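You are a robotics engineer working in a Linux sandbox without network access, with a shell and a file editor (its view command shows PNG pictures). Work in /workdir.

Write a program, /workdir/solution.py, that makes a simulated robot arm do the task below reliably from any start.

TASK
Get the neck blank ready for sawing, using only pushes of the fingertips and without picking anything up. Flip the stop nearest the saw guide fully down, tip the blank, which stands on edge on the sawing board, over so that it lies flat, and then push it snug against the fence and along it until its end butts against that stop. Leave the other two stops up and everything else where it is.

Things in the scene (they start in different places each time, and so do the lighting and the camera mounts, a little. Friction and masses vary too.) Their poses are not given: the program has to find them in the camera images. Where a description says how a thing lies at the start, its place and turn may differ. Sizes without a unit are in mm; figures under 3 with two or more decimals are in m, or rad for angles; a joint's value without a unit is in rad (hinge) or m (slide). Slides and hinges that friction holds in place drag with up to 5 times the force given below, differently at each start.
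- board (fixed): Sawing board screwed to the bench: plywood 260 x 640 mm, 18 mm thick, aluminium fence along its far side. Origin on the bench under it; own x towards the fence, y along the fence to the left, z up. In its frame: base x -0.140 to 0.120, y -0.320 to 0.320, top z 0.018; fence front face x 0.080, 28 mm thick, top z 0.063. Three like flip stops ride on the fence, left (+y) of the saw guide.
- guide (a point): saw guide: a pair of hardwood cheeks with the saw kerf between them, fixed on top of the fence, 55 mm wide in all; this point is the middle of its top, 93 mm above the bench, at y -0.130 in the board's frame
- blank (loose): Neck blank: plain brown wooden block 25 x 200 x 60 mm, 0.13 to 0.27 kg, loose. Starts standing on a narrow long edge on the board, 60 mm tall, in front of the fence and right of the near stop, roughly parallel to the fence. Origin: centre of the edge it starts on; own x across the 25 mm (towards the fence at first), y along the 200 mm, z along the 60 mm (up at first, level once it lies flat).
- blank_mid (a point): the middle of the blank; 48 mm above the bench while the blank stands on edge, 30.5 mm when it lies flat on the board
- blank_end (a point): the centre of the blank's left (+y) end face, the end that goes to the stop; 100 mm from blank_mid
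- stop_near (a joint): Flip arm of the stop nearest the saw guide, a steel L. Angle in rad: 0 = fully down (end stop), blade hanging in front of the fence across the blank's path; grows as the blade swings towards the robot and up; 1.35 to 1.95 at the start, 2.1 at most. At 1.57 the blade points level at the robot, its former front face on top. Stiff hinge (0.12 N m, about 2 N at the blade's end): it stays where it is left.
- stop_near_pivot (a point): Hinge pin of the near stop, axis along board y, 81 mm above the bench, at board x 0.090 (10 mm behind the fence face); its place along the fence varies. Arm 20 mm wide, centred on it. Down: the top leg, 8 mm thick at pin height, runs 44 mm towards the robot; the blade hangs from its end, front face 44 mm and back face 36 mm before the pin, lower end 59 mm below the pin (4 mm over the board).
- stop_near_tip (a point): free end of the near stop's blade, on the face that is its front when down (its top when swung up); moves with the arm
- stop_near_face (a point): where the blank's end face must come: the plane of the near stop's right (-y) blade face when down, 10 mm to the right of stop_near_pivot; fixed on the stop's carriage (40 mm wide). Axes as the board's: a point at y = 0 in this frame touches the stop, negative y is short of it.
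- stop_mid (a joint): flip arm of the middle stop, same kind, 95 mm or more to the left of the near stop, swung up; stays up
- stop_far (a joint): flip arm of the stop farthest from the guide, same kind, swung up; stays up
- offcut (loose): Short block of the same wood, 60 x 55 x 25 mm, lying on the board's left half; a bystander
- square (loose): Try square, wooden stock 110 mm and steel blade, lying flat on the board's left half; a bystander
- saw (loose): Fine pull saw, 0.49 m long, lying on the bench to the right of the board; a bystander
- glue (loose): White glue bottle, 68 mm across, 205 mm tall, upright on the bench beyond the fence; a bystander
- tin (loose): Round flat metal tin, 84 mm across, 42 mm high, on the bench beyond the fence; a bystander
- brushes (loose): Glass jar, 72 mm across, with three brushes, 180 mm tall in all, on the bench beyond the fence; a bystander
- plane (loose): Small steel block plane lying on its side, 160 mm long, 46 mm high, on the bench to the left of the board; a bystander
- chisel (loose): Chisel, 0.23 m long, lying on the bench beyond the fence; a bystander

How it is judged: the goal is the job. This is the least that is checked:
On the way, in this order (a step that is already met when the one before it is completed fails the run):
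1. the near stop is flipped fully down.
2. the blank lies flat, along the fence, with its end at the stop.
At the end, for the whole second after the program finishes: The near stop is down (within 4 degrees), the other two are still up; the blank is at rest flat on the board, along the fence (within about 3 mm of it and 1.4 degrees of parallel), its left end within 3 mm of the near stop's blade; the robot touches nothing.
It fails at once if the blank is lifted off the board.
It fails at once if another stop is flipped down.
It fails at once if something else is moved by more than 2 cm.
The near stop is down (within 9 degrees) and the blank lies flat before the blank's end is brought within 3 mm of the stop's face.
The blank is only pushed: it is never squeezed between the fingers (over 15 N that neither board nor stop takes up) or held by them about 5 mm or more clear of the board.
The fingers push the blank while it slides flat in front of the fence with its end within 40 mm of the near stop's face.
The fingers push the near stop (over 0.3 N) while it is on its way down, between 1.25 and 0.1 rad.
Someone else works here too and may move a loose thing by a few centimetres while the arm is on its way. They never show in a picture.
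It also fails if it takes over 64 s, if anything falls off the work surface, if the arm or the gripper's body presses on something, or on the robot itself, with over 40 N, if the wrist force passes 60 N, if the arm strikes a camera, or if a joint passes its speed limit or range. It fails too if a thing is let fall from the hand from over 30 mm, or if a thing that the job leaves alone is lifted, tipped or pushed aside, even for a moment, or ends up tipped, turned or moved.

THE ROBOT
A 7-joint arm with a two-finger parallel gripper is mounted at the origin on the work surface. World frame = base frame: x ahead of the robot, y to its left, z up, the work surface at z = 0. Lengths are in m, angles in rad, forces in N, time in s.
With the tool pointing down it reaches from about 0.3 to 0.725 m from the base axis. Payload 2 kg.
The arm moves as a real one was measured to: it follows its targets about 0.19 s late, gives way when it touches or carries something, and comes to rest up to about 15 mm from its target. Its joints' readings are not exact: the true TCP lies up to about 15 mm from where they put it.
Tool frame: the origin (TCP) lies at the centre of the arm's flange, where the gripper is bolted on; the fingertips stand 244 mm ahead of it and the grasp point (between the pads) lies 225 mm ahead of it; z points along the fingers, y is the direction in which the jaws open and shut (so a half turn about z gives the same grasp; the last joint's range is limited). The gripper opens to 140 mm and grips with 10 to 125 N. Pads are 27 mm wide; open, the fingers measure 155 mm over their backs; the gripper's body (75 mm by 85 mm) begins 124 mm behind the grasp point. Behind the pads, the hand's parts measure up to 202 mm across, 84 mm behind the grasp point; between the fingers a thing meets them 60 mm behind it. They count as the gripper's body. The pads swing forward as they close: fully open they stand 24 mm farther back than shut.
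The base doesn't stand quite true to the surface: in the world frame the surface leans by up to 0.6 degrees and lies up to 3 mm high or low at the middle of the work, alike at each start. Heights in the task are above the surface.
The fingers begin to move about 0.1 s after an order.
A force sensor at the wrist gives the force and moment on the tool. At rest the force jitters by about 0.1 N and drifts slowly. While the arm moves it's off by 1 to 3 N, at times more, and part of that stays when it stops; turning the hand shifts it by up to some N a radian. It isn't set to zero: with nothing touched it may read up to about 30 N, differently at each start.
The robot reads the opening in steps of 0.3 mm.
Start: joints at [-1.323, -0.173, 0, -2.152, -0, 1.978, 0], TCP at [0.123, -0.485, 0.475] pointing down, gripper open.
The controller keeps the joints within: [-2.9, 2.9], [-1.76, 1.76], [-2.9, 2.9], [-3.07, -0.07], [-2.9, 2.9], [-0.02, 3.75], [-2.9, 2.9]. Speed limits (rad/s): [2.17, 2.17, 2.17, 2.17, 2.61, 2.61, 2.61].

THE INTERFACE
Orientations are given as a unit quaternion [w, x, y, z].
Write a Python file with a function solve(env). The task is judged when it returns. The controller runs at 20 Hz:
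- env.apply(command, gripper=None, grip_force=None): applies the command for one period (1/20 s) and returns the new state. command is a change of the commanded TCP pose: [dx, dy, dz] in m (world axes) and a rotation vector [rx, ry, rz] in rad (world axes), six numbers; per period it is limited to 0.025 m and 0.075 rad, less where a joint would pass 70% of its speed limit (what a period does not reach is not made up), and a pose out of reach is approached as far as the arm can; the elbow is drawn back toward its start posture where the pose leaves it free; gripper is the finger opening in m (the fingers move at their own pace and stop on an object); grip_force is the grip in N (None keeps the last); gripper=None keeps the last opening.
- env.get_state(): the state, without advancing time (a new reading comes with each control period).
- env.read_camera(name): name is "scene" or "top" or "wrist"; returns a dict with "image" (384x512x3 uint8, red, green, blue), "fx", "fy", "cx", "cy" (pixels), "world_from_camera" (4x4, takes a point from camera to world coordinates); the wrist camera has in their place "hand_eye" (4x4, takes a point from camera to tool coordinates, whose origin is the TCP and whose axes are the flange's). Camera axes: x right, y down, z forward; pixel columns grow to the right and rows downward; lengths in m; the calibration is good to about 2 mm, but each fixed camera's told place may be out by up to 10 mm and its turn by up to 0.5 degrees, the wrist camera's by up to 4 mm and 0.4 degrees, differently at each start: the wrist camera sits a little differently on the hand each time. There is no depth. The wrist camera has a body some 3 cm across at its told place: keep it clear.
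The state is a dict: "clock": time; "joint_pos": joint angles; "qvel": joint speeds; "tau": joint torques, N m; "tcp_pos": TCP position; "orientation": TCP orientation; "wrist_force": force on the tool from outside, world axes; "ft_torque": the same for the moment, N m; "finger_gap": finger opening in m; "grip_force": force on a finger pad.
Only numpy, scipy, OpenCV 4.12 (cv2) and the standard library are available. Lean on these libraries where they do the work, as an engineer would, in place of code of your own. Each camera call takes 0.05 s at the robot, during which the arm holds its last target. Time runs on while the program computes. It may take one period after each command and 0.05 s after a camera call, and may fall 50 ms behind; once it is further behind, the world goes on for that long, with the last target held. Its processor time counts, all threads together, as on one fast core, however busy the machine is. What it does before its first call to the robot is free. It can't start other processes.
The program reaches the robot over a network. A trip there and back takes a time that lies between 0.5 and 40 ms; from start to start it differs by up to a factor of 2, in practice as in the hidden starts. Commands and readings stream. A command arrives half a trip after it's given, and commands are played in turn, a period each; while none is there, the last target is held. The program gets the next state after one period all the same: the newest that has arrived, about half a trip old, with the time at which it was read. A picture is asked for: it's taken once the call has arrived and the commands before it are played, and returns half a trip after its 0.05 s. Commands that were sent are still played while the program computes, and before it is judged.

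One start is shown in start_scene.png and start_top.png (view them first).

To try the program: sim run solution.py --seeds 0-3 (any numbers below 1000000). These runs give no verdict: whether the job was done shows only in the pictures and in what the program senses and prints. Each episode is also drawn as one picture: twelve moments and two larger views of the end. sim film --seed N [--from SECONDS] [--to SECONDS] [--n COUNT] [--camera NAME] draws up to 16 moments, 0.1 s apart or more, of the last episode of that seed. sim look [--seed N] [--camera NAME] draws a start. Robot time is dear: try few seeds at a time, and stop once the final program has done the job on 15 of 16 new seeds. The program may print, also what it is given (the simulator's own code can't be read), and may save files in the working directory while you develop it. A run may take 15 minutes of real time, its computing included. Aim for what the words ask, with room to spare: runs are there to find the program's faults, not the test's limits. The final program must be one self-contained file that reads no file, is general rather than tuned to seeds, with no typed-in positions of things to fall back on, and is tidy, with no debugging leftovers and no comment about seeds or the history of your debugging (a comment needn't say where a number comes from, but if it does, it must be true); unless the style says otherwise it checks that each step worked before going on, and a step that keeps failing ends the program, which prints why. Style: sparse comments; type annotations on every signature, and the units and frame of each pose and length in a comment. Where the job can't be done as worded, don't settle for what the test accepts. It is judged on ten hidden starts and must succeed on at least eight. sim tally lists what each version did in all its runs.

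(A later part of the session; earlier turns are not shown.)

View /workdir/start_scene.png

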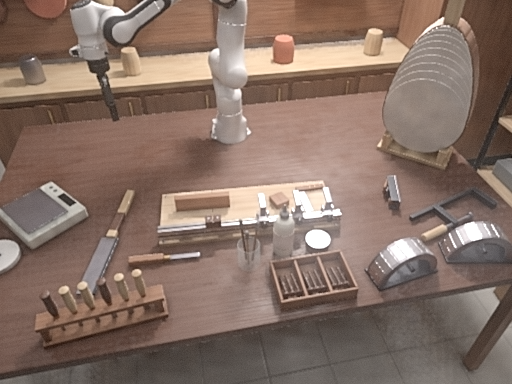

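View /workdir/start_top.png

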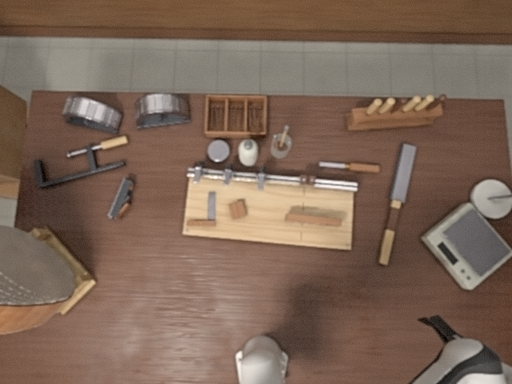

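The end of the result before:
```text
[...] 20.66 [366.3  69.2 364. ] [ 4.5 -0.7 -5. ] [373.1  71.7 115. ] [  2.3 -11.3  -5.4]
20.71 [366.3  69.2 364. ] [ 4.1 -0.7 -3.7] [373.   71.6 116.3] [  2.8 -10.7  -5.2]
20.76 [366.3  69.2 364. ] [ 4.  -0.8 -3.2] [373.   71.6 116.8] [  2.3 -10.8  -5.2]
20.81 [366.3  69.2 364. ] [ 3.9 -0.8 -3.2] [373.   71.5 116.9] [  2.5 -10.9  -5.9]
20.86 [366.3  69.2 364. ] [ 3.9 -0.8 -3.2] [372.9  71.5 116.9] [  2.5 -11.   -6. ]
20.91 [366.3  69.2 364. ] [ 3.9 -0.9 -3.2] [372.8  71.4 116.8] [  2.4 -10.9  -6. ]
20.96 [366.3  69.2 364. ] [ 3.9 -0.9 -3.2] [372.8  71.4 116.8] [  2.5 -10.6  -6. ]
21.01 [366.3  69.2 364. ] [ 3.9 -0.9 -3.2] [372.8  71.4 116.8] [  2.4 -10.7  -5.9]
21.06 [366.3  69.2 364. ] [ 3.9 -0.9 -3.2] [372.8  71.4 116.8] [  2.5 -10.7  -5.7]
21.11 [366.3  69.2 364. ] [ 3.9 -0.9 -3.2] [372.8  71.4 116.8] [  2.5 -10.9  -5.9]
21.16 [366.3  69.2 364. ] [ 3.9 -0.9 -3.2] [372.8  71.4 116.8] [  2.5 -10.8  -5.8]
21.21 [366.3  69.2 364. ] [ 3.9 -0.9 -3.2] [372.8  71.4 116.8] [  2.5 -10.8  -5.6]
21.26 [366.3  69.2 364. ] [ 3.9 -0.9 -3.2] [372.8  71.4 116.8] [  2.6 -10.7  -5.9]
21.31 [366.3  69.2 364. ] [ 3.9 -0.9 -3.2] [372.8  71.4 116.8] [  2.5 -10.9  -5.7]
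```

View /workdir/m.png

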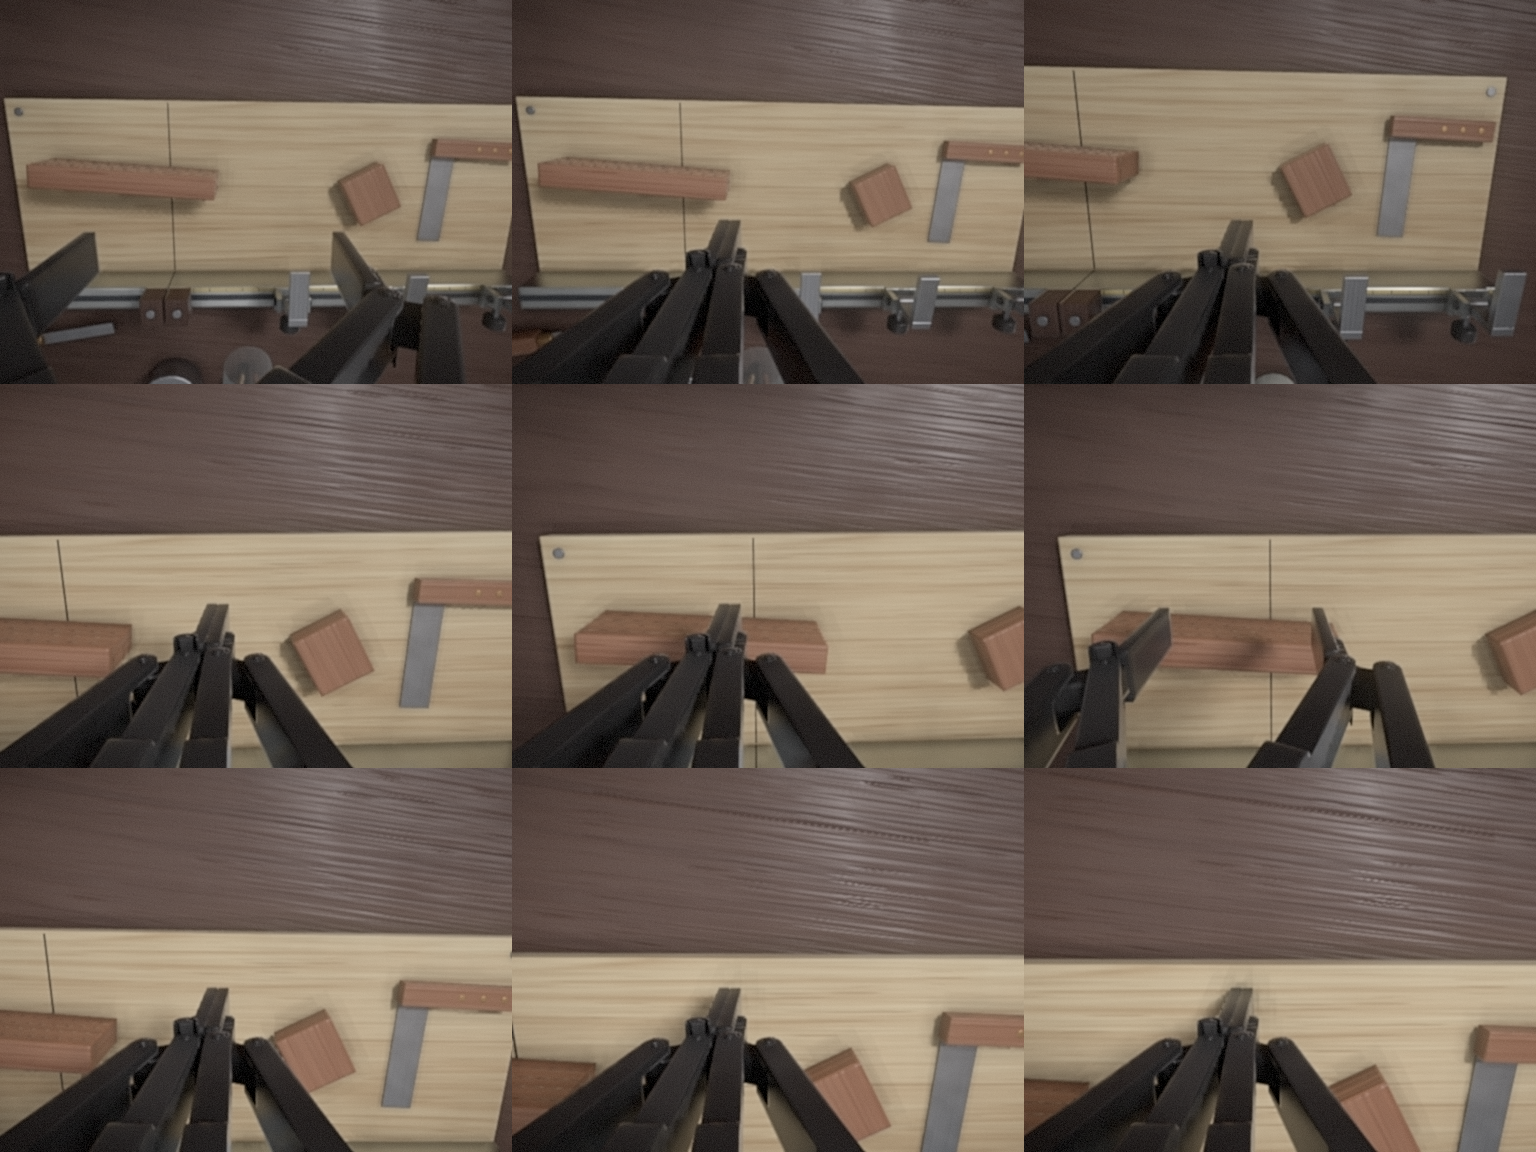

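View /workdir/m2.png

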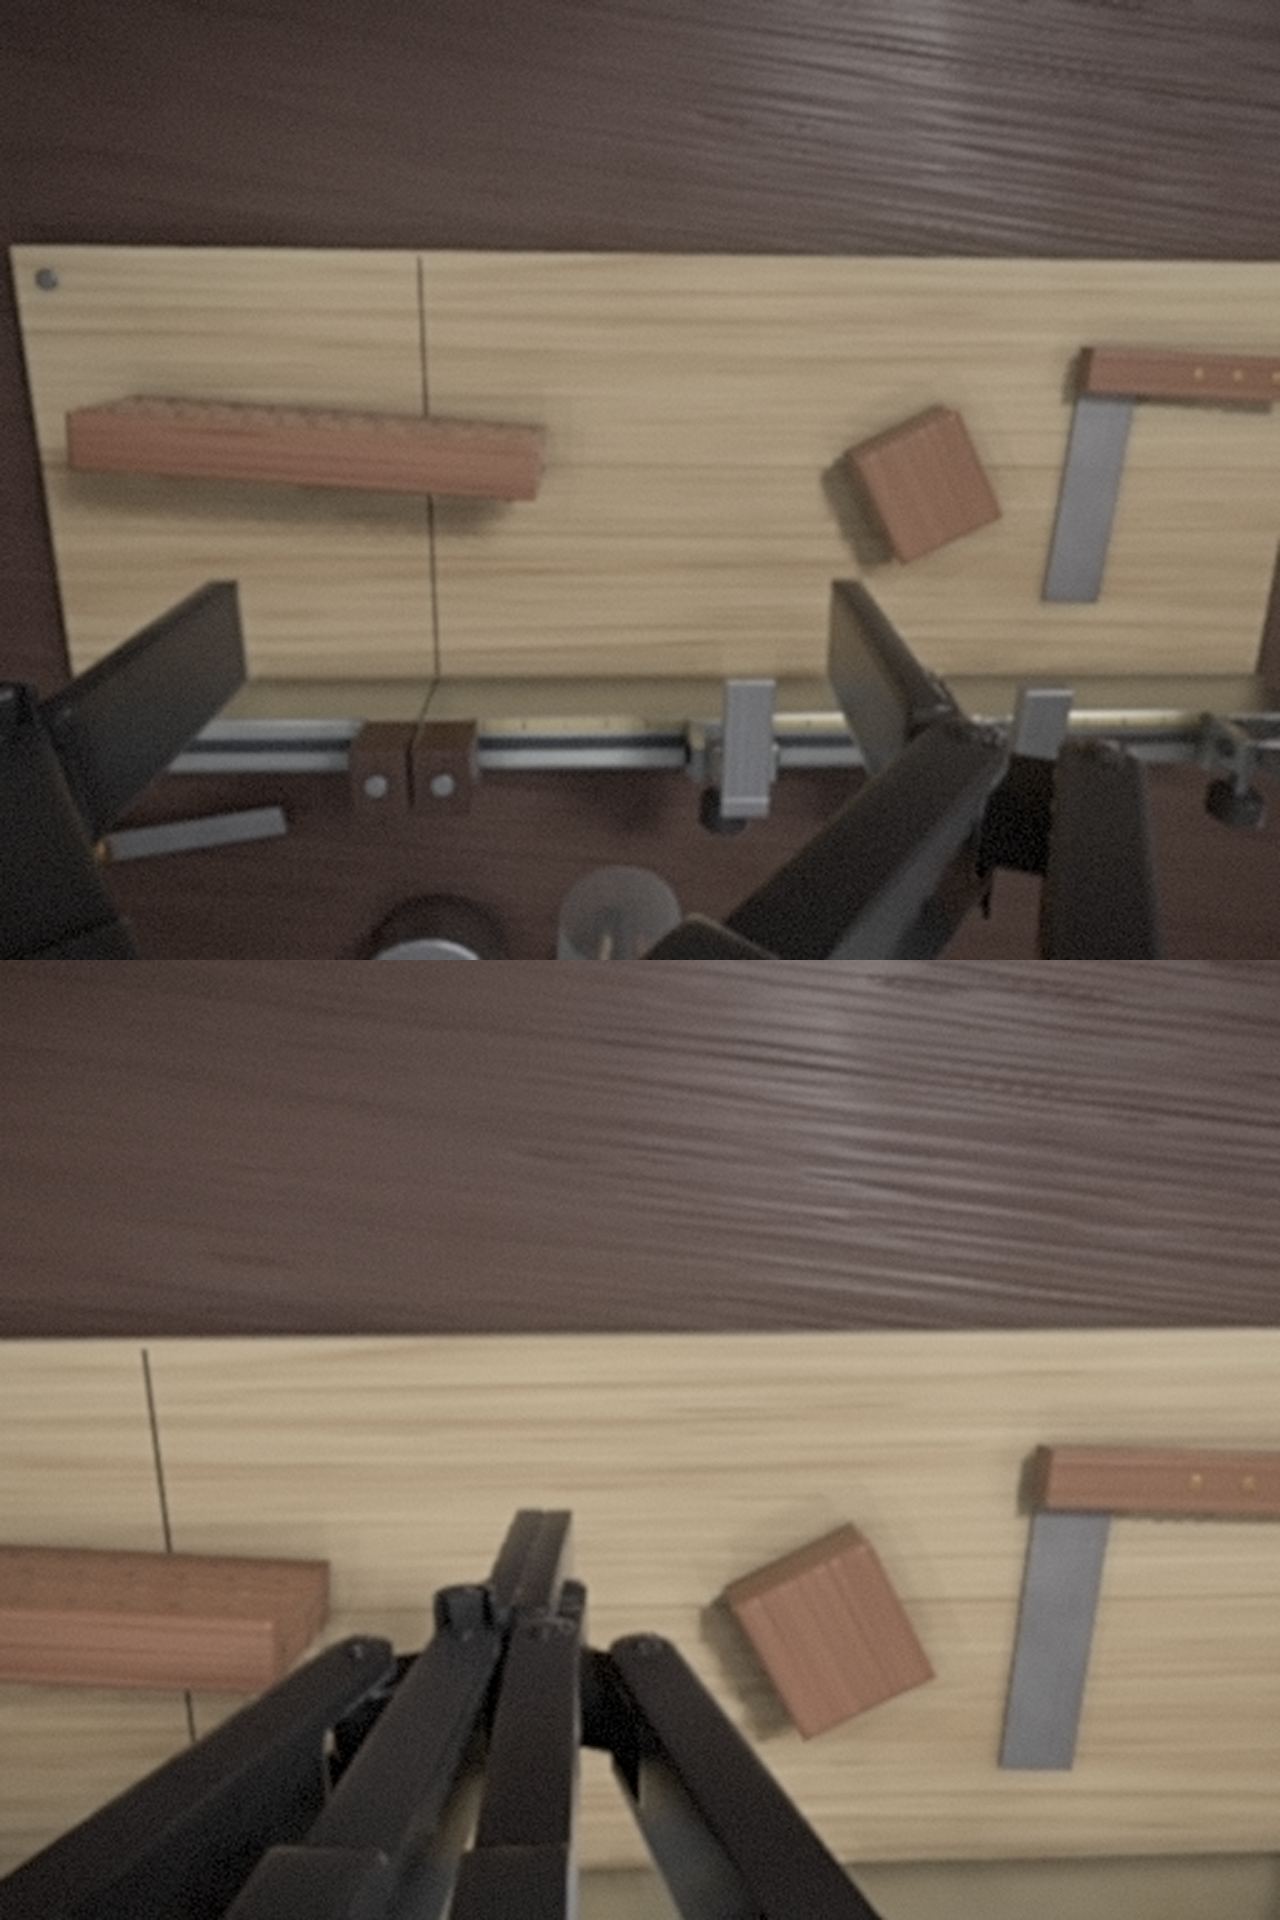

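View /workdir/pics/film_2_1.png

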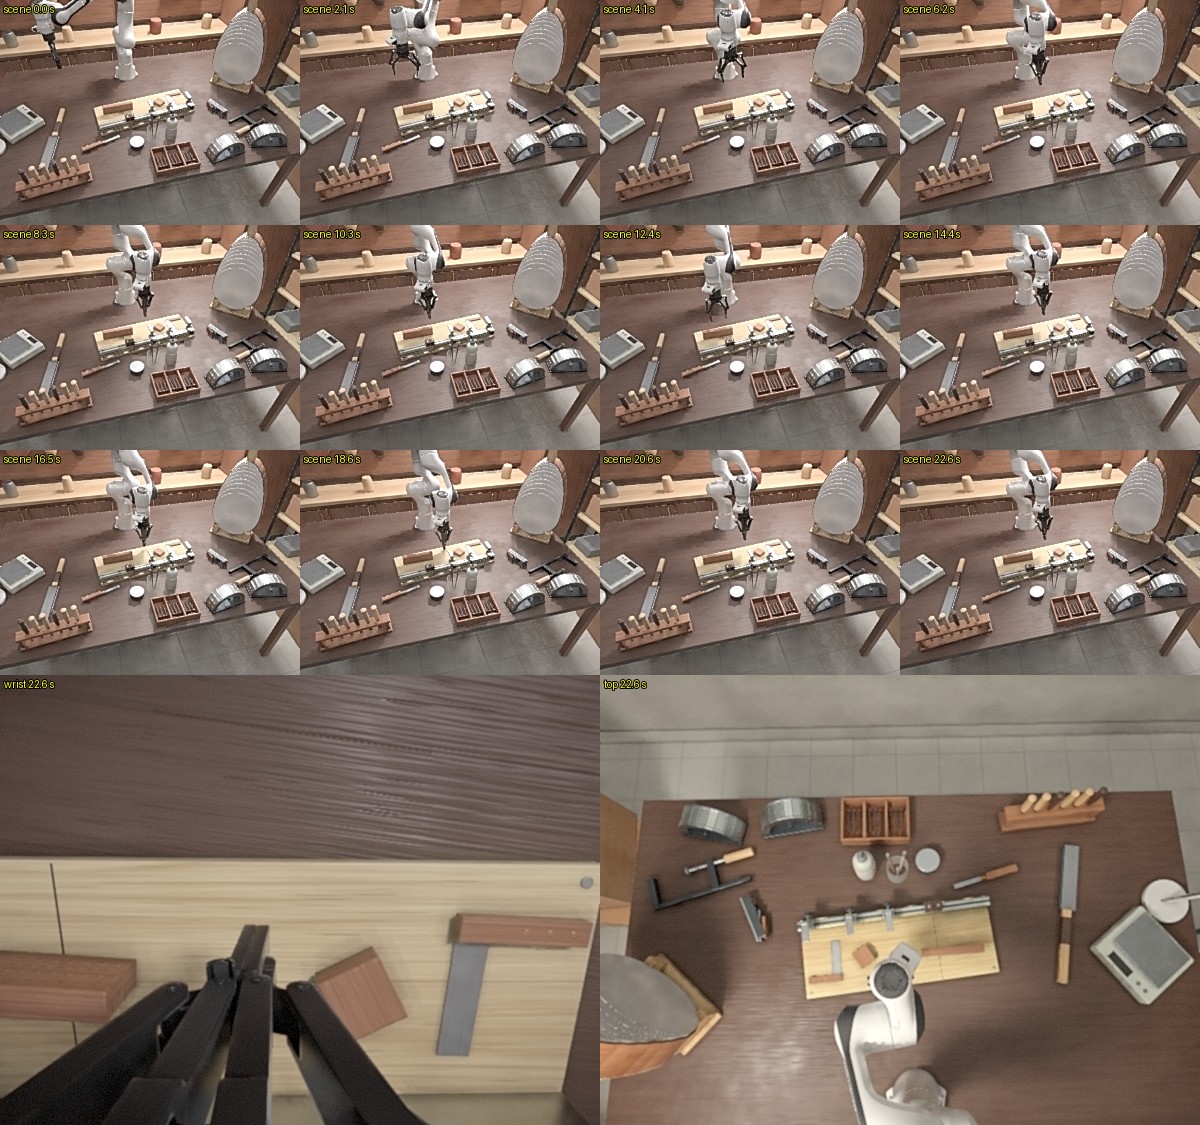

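```bash
cd /workdir; python3 -c "
import pickle,numpy as np
D=pickle.load(open('d/ex_4679.pkl','rb'))
p=np.array([l[0] for l in D['log']]);m=np.array([l[2]['tcp_pos'] for l in D['log']])
n=len(p)-95
for st in (1,2,3,4):
 for dl in (0,1,2,3):
  r=[]
  for a in np.arange(.2,.9,.02):
   y=p[np.maximum(np.arange(len(p))-dl,0)].copy()
   for s in range(st):
    for k in range(1,len(y)): y[k]=y[k-1]+a*(y[k]-y[k-1])
   r.append((np.std((m-y)[:n],0).sum()*1000,a))
  print(st,dl,np.round(min(r),2))
"
cat > solution.py <<'E'
"""Flip the near stop down, tip the blank flat, push it to the fence and along it to the stop.

Lengths are in m, angles in rad, forces in N, times in s. Frames:
  world: robot base, as the joint readings give it
  board: x towards the fence, y along it to the left, z up from the bench
  tool:  origin at the flange, z along the fingers
"""
from collections import Counter, deque
from dataclasses import dataclass
from itertools import product
from typing import Any, Callable

import cv2
import numpy as np
from scipy.optimize import least_squares
from scipy.signal import find_peaks
from scipy.spatial.transform import Rotation

Array = np.ndarray

# Board frame, m.
BOARD_NEAR_X, BOARD_HALF_Y, BOARD_Z = -0.140, 0.320, 0.018
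FENCE_X = 0.080
GUIDE_TOP = np.array([0.088, -0.130, 0.093])
PIVOT_X, PIVOT_Z = 0.090, 0.081
# Stop arm, m from its hinge pin: out to the blade's face, down to the blade's end, to either side.
BLADE_OUT, BLADE_DOWN, BLADE_HALF = 0.044, 0.059, 0.010
# Blank, m.
THICK, LENGTH, WIDE = 0.025, 0.200, 0.060
# Tool frame, m: middle of the shut fingertips, and their half sizes along x and y.
TIP = np.array([0.0, 0.0, 0.244])
TIP_HALF_X, TIP_HALF_Y = 0.0135, 0.0075

# Fingertip positions, board frame, m.
SURVEY_POSE = np.array([-0.04, -0.024, 0.30])  # fingertips seen against bare plywood
STOPS_POSE = np.array([0.10, 0.02, 0.26])  # camera over the raised blades
BLANK_POSE = np.array([0.03, -0.024, 0.30])  # board in full view, clear of the fingers
HOVER_Z = 0.115
PUSH_Z = BOARD_Z + 0.010

PERIOD = 0.05
TIME_LIMIT = 64.0
MAX_TRIES = 3
UP = np.array([0.0, 0.0, 1.0])


class Failure(Exception):
    """A step cannot be completed."""


def pose(position: Array, rotation: Rotation) -> Array:
    """4x4 pose from a position (m) and a rotation, both in the parent frame."""
    matrix = np.eye(4)
    matrix[:3, :3], matrix[:3, 3] = rotation.as_matrix(), position
    return matrix


def turn(yaw: float) -> Rotation:
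    return Rotation.from_rotvec([0.0, 0.0, yaw])


def transform(matrix: Array, points: Array) -> Array:
    """Points (..., 3; m) from a pose's own frame to its parent's."""
    return points @ matrix[:3, :3].T + matrix[:3, 3]


def yaw_of(matrix: Array) -> float:
    return float(np.arctan2(matrix[1, 0], matrix[0, 0]))


# ---------------------------------------------------------------- vision


@dataclass
class View:
    image: Array  # float RGB
    intrinsics: Array  # fx, fy, cx, cy in pixels
    camera: Array  # camera pose (m) in the frame in which points are given
    free: Array  # 1 where the gripper does not hide the scene

    @staticmethod
    def of(shot: dict[str, Any], camera: Array) -> "View":
        image = cv2.GaussianBlur(shot["image"].astype(np.float32), (0, 0), 0.8)
        intrinsics = np.array([shot[key] for key in ("fx", "fy", "cx", "cy")])
        return View(image, intrinsics, camera, np.ones(image.shape[:2], np.float32))

    def within(self, frame: Array) -> "View":
        """The same view for points given in `frame`, a pose (m) in the present frame."""
        return View(self.image, self.intrinsics, np.linalg.inv(frame) @ self.camera, self.free)

    def project(self, points: Array) -> Array:
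        """Pixels of points (..., 3; m, the view's frame)."""
        local = (points - self.camera[:3, 3]) @ self.camera[:3, :3]
        return local[..., :2] / local[..., 2:] * self.intrinsics[:2] + self.intrinsics[2:]

    def lift(self, pixels: Array, height: float) -> Array:
        """Points (m, the view's frame) at z = height that are seen at the pixels."""
        flat = (pixels - self.intrinsics[2:]) / self.intrinsics[:2]
        rays = np.c_[flat, np.ones(len(flat))] @ self.camera[:3, :3].T
        return self.camera[:3, 3] + rays * (height - self.camera[2, 3]) / rays[:, 2:]

    def fill(self, points: Array) -> Array:
        """Mask of the convex hull of points (m, the view's frame)."""
        hull = cv2.convexHull(np.round(self.project(points) * 16).astype(np.int32))
        return cv2.fillConvexPoly(np.zeros(self.free.shape, np.uint8), hull, 1, shift=4)

    def plywood(self) -> Array:
        """Image that is high on pale yellow wood and low on the bench and the gripper."""
        return 1.2 * self.image[..., 1] - self.image[..., 2]


def sample(image: Array, pixels: Array) -> Array:
    return cv2.remap(image, pixels.astype(np.float32), None, cv2.INTER_LINEAR)


def fit_edges(feature: Array, usable: Array, outline: Callable[[Array], Array], start: Array,
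              spread: Array, reaches: tuple[int, ...]) -> tuple[Array, float]:
    """Fit the parameters of an outline to the places where `feature` rises towards its inside.

    outline gives segments (n, 2 ends, 2; pixels) that run clockwise in the image; spread is the
    prior's deviation about start; reaches are the search distances (pixels), a pass each.
    Returns the parameters and the share of the visible outline that lies on an edge.
    """
    steps = np.linspace(0.08, 0.92, 24)[None, :, None]

    def points(params: Array) -> Array:
        ends = outline(params)
        return (ends[:, :1] + steps * (ends[:, 1:] - ends[:, :1])).reshape(-1, 2)

    def misfit(params: Array) -> Array:
        across = np.sum((points(params)[seen] - edge) * inward[seen], axis=1)
        return np.r_[across, (params - start) / spread]

    params = start
    for reach in reaches:
        along = np.diff(outline(params), axis=1)[:, 0]
        inward = np.c_[-along[:, 1], along[:, 0]] / np.linalg.norm(along, axis=1, keepdims=True)
        inward = np.repeat(inward, steps.size, axis=0)
        offsets = np.arange(-reach, reach + 0.1, 0.25)
        lines = points(params)[:, None] + offsets[None, :, None] * inward[:, None]
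        seen = sample(usable, lines).min(axis=1) > 0.99
        if seen.sum() < steps.size / 2:
            return params, 0.0
        rise = sample(feature, lines + inward[:, None]) - sample(feature, lines - inward[:, None])
        edge = lines[np.arange(len(lines)), rise.argmax(axis=1)][seen]
        params = least_squares(misfit, params, loss="soft_l1", f_scale=0.5, x_scale=spread,
                               max_nfev=10).x
    return params, float(np.mean(np.abs(misfit(params)[:seen.sum()]) < 1.0))


def find_board(view: View) -> Array:
    """Rough board pose (m, world) from an overhead view in the world frame."""
    cell = 0.004  # m
    grid = np.stack(np.meshgrid(np.arange(0.15, 0.9, cell), np.arange(-0.65, 0.65, cell), [BOARD_Z],
                                indexing="ij"), axis=-1)[:, :, 0]
    near, half = round(BOARD_NEAR_X / cell), round(BOARD_HALF_Y / cell)
    feature = view.plywood()
    candidates = []
    for yaw in np.radians(np.arange(-24, 25, 1.5)):
        points = grid @ turn(yaw).as_matrix().T
        plan = sample(feature, view.project(points))
        front = cv2.blur(np.roll(plan, -2, 0) - np.roll(plan, 2, 0), (2 * half, 3))
        side = cv2.blur(np.roll(plan, -2, 1) - np.roll(plan, 2, 1), (3, 50))
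        sides = np.roll(side, (10, half), (0, 1)) - np.roll(side, (10, -half), (0, 1))
        score = (np.roll(front, -near, 0) + sides / 2)[40:-20, half + 5:-half - 5]
        row, col = np.unravel_index(score.argmax(), score.shape)
        candidates.append((score.max(), yaw, points[row + 40, col + half + 5]))
    _, yaw, centre = max(candidates, key=lambda candidate: candidate[0])
    return pose(centre - BOARD_Z * UP, turn(yaw))


def fit_board(view: View, guess: Array) -> Array:
    """Board pose (m, world) from its front and side edges in a wrist view in the world frame."""
    corners = np.array([[x, side * BOARD_HALF_Y, BOARD_Z] for x, side in
                        ((0.06, -1), (BOARD_NEAR_X, -1), (BOARD_NEAR_X, 1), (0.06, 1))])
    edges = np.stack([corners[:-1], corners[1:]], axis=1)

    def placed(params: Array) -> Array:
        return guess @ pose(params[:3], Rotation.from_rotvec(params[3:]))

    params, share = fit_edges(view.plywood(), view.free,
                              lambda params: view.project(transform(placed(params), edges)),
                              np.zeros(6), np.array([0.02, 0.02, 0.02, 0.01, 0.01, 0.03]), (18, 8, 3))
    if share < 0.6:
        raise Failure("the board's edges are not where they should be")
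    return placed(params)


def fit_mount(view: View) -> Array:
    """Camera pose (m, tool frame), shifted to where it sees the shut fingertips as in the view."""
    corners = np.array([[-TIP_HALF_X, side * TIP_HALF_Y, TIP[2] - back] for side, back in
                        ((1, 0.03), (1, 0.0), (-1, 0.0), (-1, 0.03))])
    edges = np.stack([corners[:-1], corners[1:]], axis=1)
    shift, share = fit_edges(-view.image[..., 1], view.free,
                             lambda params: view.project(edges - np.r_[params, 0.0]),
                             np.zeros(2), np.full(2, 0.005), (10, 5, 3))
    if share < 0.4:
        raise Failure("the wrist camera does not see the fingertips")
    return pose(np.r_[shift, 0.0], Rotation.identity()) @ view.camera


def find_near_stop(view: View) -> float:
    """Board y (m) of the raised blade nearest the guide, from a view in the board frame."""
    cell = 0.0005  # m
    ys = np.arange(GUIDE_TOP[1] + 0.02, BOARD_HALF_Y, cell)
    half, margin = round(BLADE_HALF / cell), round(0.0025 / cell)
    logs = np.log(view.image + 8.0)
    grey = logs[..., 2] - (logs[..., 0] + logs[..., 1]) / 2
    scores = []
    for angle in np.arange(1.3, 2.01, 0.05):
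        down = BLADE_DOWN + np.r_[np.linspace(-0.014, -0.002, 7), 0.003, 0.005][:, None]
        x = PIVOT_X - BLADE_OUT * np.cos(angle) - down * np.sin(angle)
        z = PIVOT_Z + BLADE_OUT * np.sin(angle) - down * np.cos(angle)
        strip = sample(grey, view.project(np.stack(np.broadcast_arrays(x, ys, z), axis=-1)))
        blade, beyond = strip[:-2].mean(axis=0), strip[-2:].mean(axis=0)
        left = np.roll(blade, margin - half) - np.roll(blade, -margin - half)
        right = np.roll(blade, half - margin) - np.roll(blade, half + margin)
        end = np.convolve(blade - beyond, np.ones(half) / half, "same")
        scores.append((left + right + end) / 3 + np.minimum(np.minimum(left, right), end))
    score = np.max(scores, axis=0)[2 * half:-2 * half]
    peaks, _ = find_peaks(score, height=max(0.1, 0.35 * score.max()), distance=0.06 / cell)
    if len(peaks) < 2:
        raise Failure("the raised stops cannot be made out")
    return float(ys[2 * half + peaks[0]])


@dataclass
class Blank:
    x: float  # middle, m, board frame
    y: float
    yaw: float  # rad from parallel to the fence
    flat: bool

    @property
    def width(self) -> float:
        """Size (m) across its length, as it lies."""
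        return WIDE if self.flat else THICK

    def point(self, across: float, along: float, z: float) -> Array:
        """Point (m, board frame) that is so far from its middle along its level axes, at board z."""
        return turn(self.yaw).apply([across, along, 0.0]) + [self.x, self.y, z]

    def corners(self) -> Array:
        """Eight corners (m, board frame)."""
        top = BOARD_Z + (THICK if self.flat else WIDE)
        box = product((-self.width / 2, self.width / 2), (-LENGTH / 2, LENGTH / 2), (BOARD_Z, top))
        return turn(self.yaw).apply(list(box)) + [self.x, self.y, 0.0]

    def fence_gaps(self) -> Array:
        """Distances (m) of its two ends from the fence."""
        return FENCE_X - self.corners()[[4, 6], 0]

    def stop_gap(self, stop_y: float) -> float:
        """Distance (m) of its left end from the blade of the stop at board y = stop_y (m)."""
        return stop_y - BLADE_HALF - self.point(0.0, LENGTH / 2, BOARD_Z)[1]


def find_blank(view: View) -> Blank:
    """The blank, standing or flat, from a view in the board frame."""
    area = view.fill(np.array(list(product((BOARD_NEAR_X + 0.003, FENCE_X - 0.002),
                                           (0.003 - BOARD_HALF_Y, BOARD_HALF_Y - 0.003), [BOARD_Z]))))
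    usable = area * view.free
    red, green = view.image[..., 0], view.image[..., 1] + 1.0
    board_ratio = float(np.median((red / green)[usable > 0]))
    brown = ((red > 1.11 * board_ratio * green) & (usable > 0)).astype(np.uint8)
    brown = cv2.morphologyEx(brown, cv2.MORPH_OPEN, np.ones((3, 3), np.uint8))
    _, labels, stats, _ = cv2.connectedComponentsWithStats(brown)
    if len(stats) < 2:
        raise Failure("the blank is not on the board")
    blob = labels == 1 + stats[1:, cv2.CC_STAT_WIDTH].argmax()
    plan = view.lift(np.argwhere(blob)[:, ::-1], BOARD_Z + THICK)[:, :2]
    middle = plan.mean(axis=0)
    axis = np.linalg.eigh(np.cov(plan.T))[1][:, 1]
    axis *= np.sign(axis[1])
    # The right end may be seen against the brown bench, so go by the left end.
    middle += axis * (np.percentile((plan - middle) @ axis, 99.5) - LENGTH / 2)
    start = np.r_[middle, np.arctan2(-axis[0], axis[1])]

    def fit(flat: bool) -> tuple[float, Blank]:
        seen = view.project(Blank(*start, flat).corners()).astype(np.float32)
        ring = cv2.convexHull(seen, returnPoints=False)[:, 0]
        pairs = np.c_[ring, np.roll(ring, -1)]
        pairs = pairs[np.linalg.norm(seen[pairs[:, 0]] - seen[pairs[:, 1]], axis=1) > 8]
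        params, _ = fit_edges(red - board_ratio * green, usable,
                              lambda params: view.project(Blank(*params, flat).corners())[pairs],
                              start, np.array([0.02, 0.02, 0.1]), (10, 5, 3))
        blank = Blank(*params, flat)
        drawn = view.fill(blank.corners()) * usable > 0
        return np.sum(drawn & blob) / np.sum(drawn | blob), blank

    overlap, blank = max(fit(False), fit(True), key=lambda result: result[0])
    if overlap < 0.7:
        raise Failure("nothing on the board has the blank's shape")
    return blank


# ---------------------------------------------------------------- motion


class Arm:
    """Moves the shut fingertips, pointing down, in the board frame."""

    MAX_FORCE = 35.0  # N
    MAX_OFFSET = 0.025  # m
    ACCELERATION = 0.8  # m/s^2

    def __init__(self, env: Any, board: Array) -> None:
        self.env = env
        self.state = env.get_state()
        self.board = board  # pose, m, world
        tool = self.tool()
        self.sent_position = tool[:3, 3]  # commanded TCP, m, world
        self.sent_rotation = Rotation.from_matrix(tool[:3, :3])
        self.yaw = yaw_of(tool)  # rad, world
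        self.goal = transform(tool, TIP)  # fingertips, m, world
        # A model of the arm's lag tells the offset (m, world) left by joint friction and load.
        self.lag = np.tile(self.goal, (3, 1))
        self.offset = np.zeros(3)
        self.forces = deque([self.state["wrist_force"]], maxlen=4)
        self.zero = self.state["wrist_force"]

    def tool(self) -> Array:
        """Tool pose (m, world)."""
        rotation = Rotation.from_quat(self.state["orientation"], scalar_first=True)
        return pose(self.state["tcp_pos"], rotation)

    def tip(self) -> Array:
        """Fingertip position (m, board frame)."""
        return transform(np.linalg.inv(self.board) @ self.tool(), TIP)

    def force(self) -> Array:
        """Force on the tool (N, board axes) since the last tare."""
        return (self.state["wrist_force"] - self.zero) @ self.board[:3, :3]

    def tare(self) -> None:
        self.zero = np.mean(self.forces, axis=0)

    def step(self, speed: float = 0.0) -> None:
        """One period towards the goal, which is moving at `speed` (m/s)."""
        aim = self.goal - self.offset
        rotation = turn(self.yaw) * Rotation.from_rotvec([np.pi, 0.0, 0.0])
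        position = aim - rotation.apply(TIP)
        command = np.r_[position - self.sent_position, (rotation * self.sent_rotation.inv()).as_rotvec()]
        self.state = self.env.apply(command, gripper=0.0, grip_force=20.0)
        self.sent_position, self.sent_rotation = position, rotation
        self.forces.append(self.state["wrist_force"])
        for stage in self.lag:
            stage += 0.38 * (aim - stage)
            aim = stage
        error = transform(self.tool(), TIP) - self.lag[-1] - self.offset
        gain = 0.3 / (1.0 + (speed / 0.08) ** 2)
        self.offset = np.clip(self.offset + gain * error, -self.MAX_OFFSET, self.MAX_OFFSET)

    def move(self, path: list[Array], speed: float, yaw: float = 0.0, limit: float = MAX_FORCE,
             slow: tuple[float, float] = (0.0, 0.0)) -> bool:
        """Follow fingertip points (m, board frame) at `speed` (m/s), turning to `yaw` (board frame).

        slow is a last stretch (m) and its speed (m/s). Stops short and returns False once a
        force of `limit` (N) opposes the motion.
        """
        points = np.array([self.goal] + [transform(self.board, point) for point in path])
        marks = np.r_[0.0, np.cumsum(np.linalg.norm(np.diff(points, axis=0), axis=1) + 1e-9)]
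        yaws = [self.yaw, yaw_of(self.board) + yaw]
        done = rate = 0.0
        while done < marks[-1]:
            braking = np.sqrt(slow[1] ** 2 + 2 * self.ACCELERATION * max(marks[-1] - slow[0] - done, 0.0))
            rate = min(speed, rate + self.ACCELERATION * PERIOD, braking)
            done += rate * PERIOD
            self.goal = np.array([np.interp(done, marks, axis) for axis in points.T])
            self.yaw = float(np.interp(done, marks[[0, -1]], yaws))
            self.step(rate)
            leg = min(np.searchsorted(marks, done), len(path))
            heading = (points[leg] - points[leg - 1]) / (marks[leg] - marks[leg - 1])
            opposed = -(self.state["wrist_force"] - self.zero) @ heading
            if opposed > limit or (opposed > 0 and np.linalg.norm(self.force()) > self.MAX_FORCE):
                self.goal = transform(self.tool(), TIP)
                self.offset -= heading * min(self.offset @ heading, 0.0)
                return False
        return True

    def settle(self, tolerance: float = 0.002) -> None:
        """Wait, a second at most, for the fingertips to rest within `tolerance` (m) of the goal."""
        for _ in range(20):
            before = transform(self.tool(), TIP)
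            self.step()
            now = transform(self.tool(), TIP)
            if np.linalg.norm(now - self.goal) < tolerance and np.linalg.norm(now - before) < 0.0006:
                break

    def travel(self, path: list[Array], yaw: float = 0.0, tolerance: float = 0.004) -> None:
        """Move through free space along fingertip points (m, board frame) and come to rest."""
        if not self.move(path, 0.3, yaw, limit=25.0):
            raise Failure("the arm ran into something")
        self.settle(tolerance)
        self.tare()

    def lower(self, target: Array, yaw: float = 0.0) -> bool:
        """Come down from above onto a fingertip position (m, board frame); False if it is blocked."""
        self.travel([np.r_[target[:2], HOVER_Z]], yaw)
        if not self.move([target], 0.07, yaw, limit=6.0):
            return False
        self.settle()
        self.tare()
        return True

    def withdraw(self, back: Array) -> None:
        """Back away from a contact by `back` (m, board axes), then rise."""
        clear, yaw = self.tip() + back, self.yaw - yaw_of(self.board)
        self.move([clear], 0.06, yaw)
        self.settle(0.6 * np.linalg.norm(back))
        self.move([np.r_[clear[:2], max(clear[2], HOVER_Z)]], 0.25, yaw)


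# ---------------------------------------------------------------- the job


class Job:
    def __init__(self, env: Any) -> None:
        self.env = env
        shot = env.read_camera("top")
        self.seen_board = find_board(View.of(shot, shot["world_from_camera"]))  # pose, m, world
        self.arm = Arm(env, self.seen_board)
        self.mount: Array | None = None  # wrist camera pose, m, tool frame
        self.stop_y = 0.0  # near stop, m, board frame; set by find_stop

    def wrist_view(self) -> View:
        """Wrist view in the world frame."""
        shot = self.env.read_camera("wrist")
        self.arm.state = self.env.get_state()
        if self.mount is None:
            self.mount = fit_mount(View.of(shot, shot["hand_eye"]))
        view = View.of(shot, self.mount)
        for half, front in ((0.012, 0.248), (0.026, 0.190), (0.070, 0.160)):  # shut gripper, m, tool frame
            view.free *= 1 - view.fill(np.array(list(product((-0.022, 0.022), (-half, half), (0.08, front)))))
        view.camera = self.arm.tool() @ self.mount
        return view

    def survey(self) -> None:
        self.arm.travel([SURVEY_POSE])
        self.seen_board = fit_board(self.wrist_view(), self.seen_board)
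        self.arm.board = pose(self.seen_board[:3, 3], turn(yaw_of(self.seen_board)))

    def find_stop(self) -> None:
        self.arm.travel([STOPS_POSE])
        self.stop_y = find_near_stop(self.wrist_view().within(self.seen_board))

    def touch_off(self) -> None:
        """Correct the board's height by a light touch on the fixed saw guide."""
        self.arm.travel([GUIDE_TOP + 0.07 * UP, GUIDE_TOP + 0.016 * UP])
        if self.arm.move([GUIDE_TOP - 0.020 * UP], 0.014, limit=4.0):
            raise Failure("the saw guide was not felt where it was seen")
        self.arm.board[2, 3] += self.arm.tip()[2] - GUIDE_TOP[2]
        self.arm.withdraw(0.03 * UP)

    def flip_stop(self) -> bool:
        """Sweep the fingertips round the hinge; True if the blade is felt hard on its end stop."""
        def at(out: float, up: float) -> Array:
            """Fingertips (m, board frame) with their fence-side edge so far (m) from the pin."""
            return np.array([PIVOT_X - out - TIP_HALF_X, self.stop_y, PIVOT_Z + up])

        # The contact creeps towards the blade's end, so that friction helps to turn it.
        arc = [at(radius * np.cos(angle), radius * np.sin(angle)) for radius, angle in
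               zip(np.linspace(0.059, 0.064, 12), np.radians(np.linspace(60, -36, 12)))]
        home = at(BLADE_OUT, -0.047)
        start = at(0.004, 0.080)
        self.arm.travel([np.r_[self.arm.tip()[:2], start[2] + 0.01], start + 0.01 * UP, start], tolerance=0.002)
        self.arm.move([at(0.014, 0.064)] + arc + [home, home + [0.016, 0.0, 0.0]], 0.05, limit=22.0,
                      slow=(0.026, 0.016))
        down = abs(self.arm.tip()[0] - home[0]) < 0.006 and self.arm.force()[0] < -15.0
        self.arm.withdraw(np.array([-0.018, 0.0, 0.004]) if down else np.array([-0.02, 0.0, 0.02]))
        return down

    def look(self) -> Blank:
        self.arm.travel([BLANK_POSE], tolerance=0.008)
        view = self.wrist_view()
        return find_blank(view.within(fit_board(view, self.seen_board)))

    def tip_over(self, blank: Blank) -> None:
        """Push near the top, rising as the face does: towards the fence if there is room to fall."""
        sign = 1.0 if blank.fence_gaps().min() > WIDE + 0.006 else -1.0

        def at(past: float, height: float) -> Array:
            """Fingertips (m, board frame) so far past the blank's face and above the board (m)."""
            return blank.point(sign * (past - THICK / 2 - TIP_HALF_X), 0.0, BOARD_Z + height)

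        if self.arm.lower(at(-0.016, 0.043), blank.yaw):
            self.arm.move([at(-0.004, 0.045), at(0.018, 0.055), at(0.036, 0.055)], 0.035, blank.yaw, limit=10.0)
            self.arm.settle(0.004)
        self.arm.withdraw(np.array([-0.005 * sign, 0.0, 0.01]))

    def push_to_fence(self, blank: Blank) -> None:
        start = blank.point(-WIDE / 2 - TIP_HALF_X - 0.014, 0.0, PUSH_Z)
        end = np.array([FENCE_X - WIDE - TIP_HALF_X + 0.014, blank.y, PUSH_Z])
        if self.arm.lower(start):
            self.arm.move([end], 0.05, limit=8.0, slow=(0.018, 0.014))
        self.arm.withdraw(np.array([-0.012, 0.0, 0.0]))

    def push_to_stop(self, blank: Blank) -> None:
        # Pushing outside the middle and slanting in keeps both ends on the fence.
        start = blank.point(-0.010, -LENGTH / 2 - TIP_HALF_Y - 0.014, PUSH_Z)
        end_y = self.stop_y - BLADE_HALF - LENGTH - TIP_HALF_Y + 0.016
        end = np.array([start[0] + 0.04 * (end_y - start[1]), end_y, PUSH_Z])
        if self.arm.lower(start):
            self.arm.move([end], 0.05, limit=8.0, slow=(0.020, 0.014))
        self.arm.withdraw(np.array([0.0, -0.012, 0.0]))

    def next_step(self, blank: Blank, slid: bool) -> Callable[[Blank], None] | None:
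        if not blank.flat:
            return self.tip_over
        if blank.stop_gap(self.stop_y) < -0.005:
            raise Failure("the blank's end lies beyond the stop")
        if blank.fence_gaps().max() > (0.002 if slid else 0.004):
            return self.push_to_fence
        if not slid or blank.stop_gap(self.stop_y) > 0.0025:
            return self.push_to_stop
        return None

    def run(self) -> None:
        self.survey()
        self.find_stop()
        self.touch_off()
        if not any(self.flip_stop() for _ in range(2)):
            raise Failure("the near stop did not go fully down")
        tries: Counter[str] = Counter()
        while True:
            blank = self.look()
            step = self.next_step(blank, tries["push_to_stop"] > 0)
            if step is None:
                return
            if tries[step.__name__] == MAX_TRIES:
                raise Failure(f"{step.__name__} did not work in {MAX_TRIES} tries")
            if self.arm.state["clock"] > TIME_LIMIT - 9.0:
                raise Failure(f"no time is left for {step.__name__}")
            tries[step.__name__] += 1
            step(blank)


def solve(env: Any) -> None:
    try:
        Job(env).run()
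        print("Done: the blank lies flat against the fence and the near stop.")
    except Failure as failure:
        print(f"Stopped: {failure}.")
E
cat > t0.py <<'E'
import pickle,time,numpy as np,cv2
from solution import *
np.set_printoptions(precision=4,suppress=True)
D=pickle.load(open('d/ex_4679.pkl','rb'))
B=find_board(View.of(D['top'],D['top']['world_from_camera']));print(B)
class E:
    def read_camera(s,n): return s.c
    def get_state(s): return s.s
j=Job.__new__(Job); j.env=E(); j.mount=None; j.arm=Arm.__new__(Arm)
out=[]
for i in (1,2,4):
    j.env.c,j.env.s=D['im'][i]
    t=time.time();v=j.wrist_view(); print(j.mount[:3,3]-j.env.c['hand_eye'][:3,3],time.time()-t)
    try:
        B=fit_board(v,B); print(B[:3,3],Rotation.from_matrix(B[:3,:3]).as_rotvec(degrees=True),time.time()-t)
        b=find_blank(v.within(B)); print(b,time.time()-t)
    except Failure as e: print(e)
    im=(v.image*(0.6+0.4*v.free[...,None])*1.3).clip(0,255).astype(np.uint8)[...,::-1].copy()
    im[v.free==0,0]=120
    for p in v.within(B).project(b.corners()): cv2.circle(im,tuple(np.round(p).astype(int)),1,(0,255,0),-1)
    out.append(im)
cv2.imwrite('m.png',np.hstack(out))
E
python3 t0.py
```

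View /workdir/m.png

```text
1 0 [12.83  0.2 ]
1 1 [11.44  0.24]
1 2 [10.59  0.32]
1 3 [10.08  0.44]
2 0 [11.45  0.32]
2 1 [10.74  0.38]
2 2 [10.29  0.48]
2 3 [10.02  0.62]
3 0 [11.03  0.42]
3 1 [10.51  0.48]
3 2 [10.21  0.58]
3 3 [10.   0.7]
4 0 [10.83  0.48]
4 1 [10.44  0.56]
4 2 [10.14  0.64]
4 3 [9.99 0.76]
[[ 0.9914 -0.1305  0.      0.4657]
 [ 0.1305  0.9914  0.      0.0633]
 [ 0.      0.      1.     -0.    ]
 [ 0.      0.      0.      1.    ]]
[-0.0024 -0.0014  0.    ] 0.012048959732055664
[0.4779 0.0609 0.003 ] [-0.2945  4.8137  6.3724] 0.026630401611328125
nothing on the board has the blank's shape
Traceback (most recent call last):
  File "/workdir/t0.py", line 20, in <module>
    for p in v.within(B).project(b.corners()): cv2.circle(im,tuple(np.round(p).astype(int)),1,(0,255,0),-1)
                                 ^
NameError: name 'b' is not defined. Did you mean: 'B'?
```

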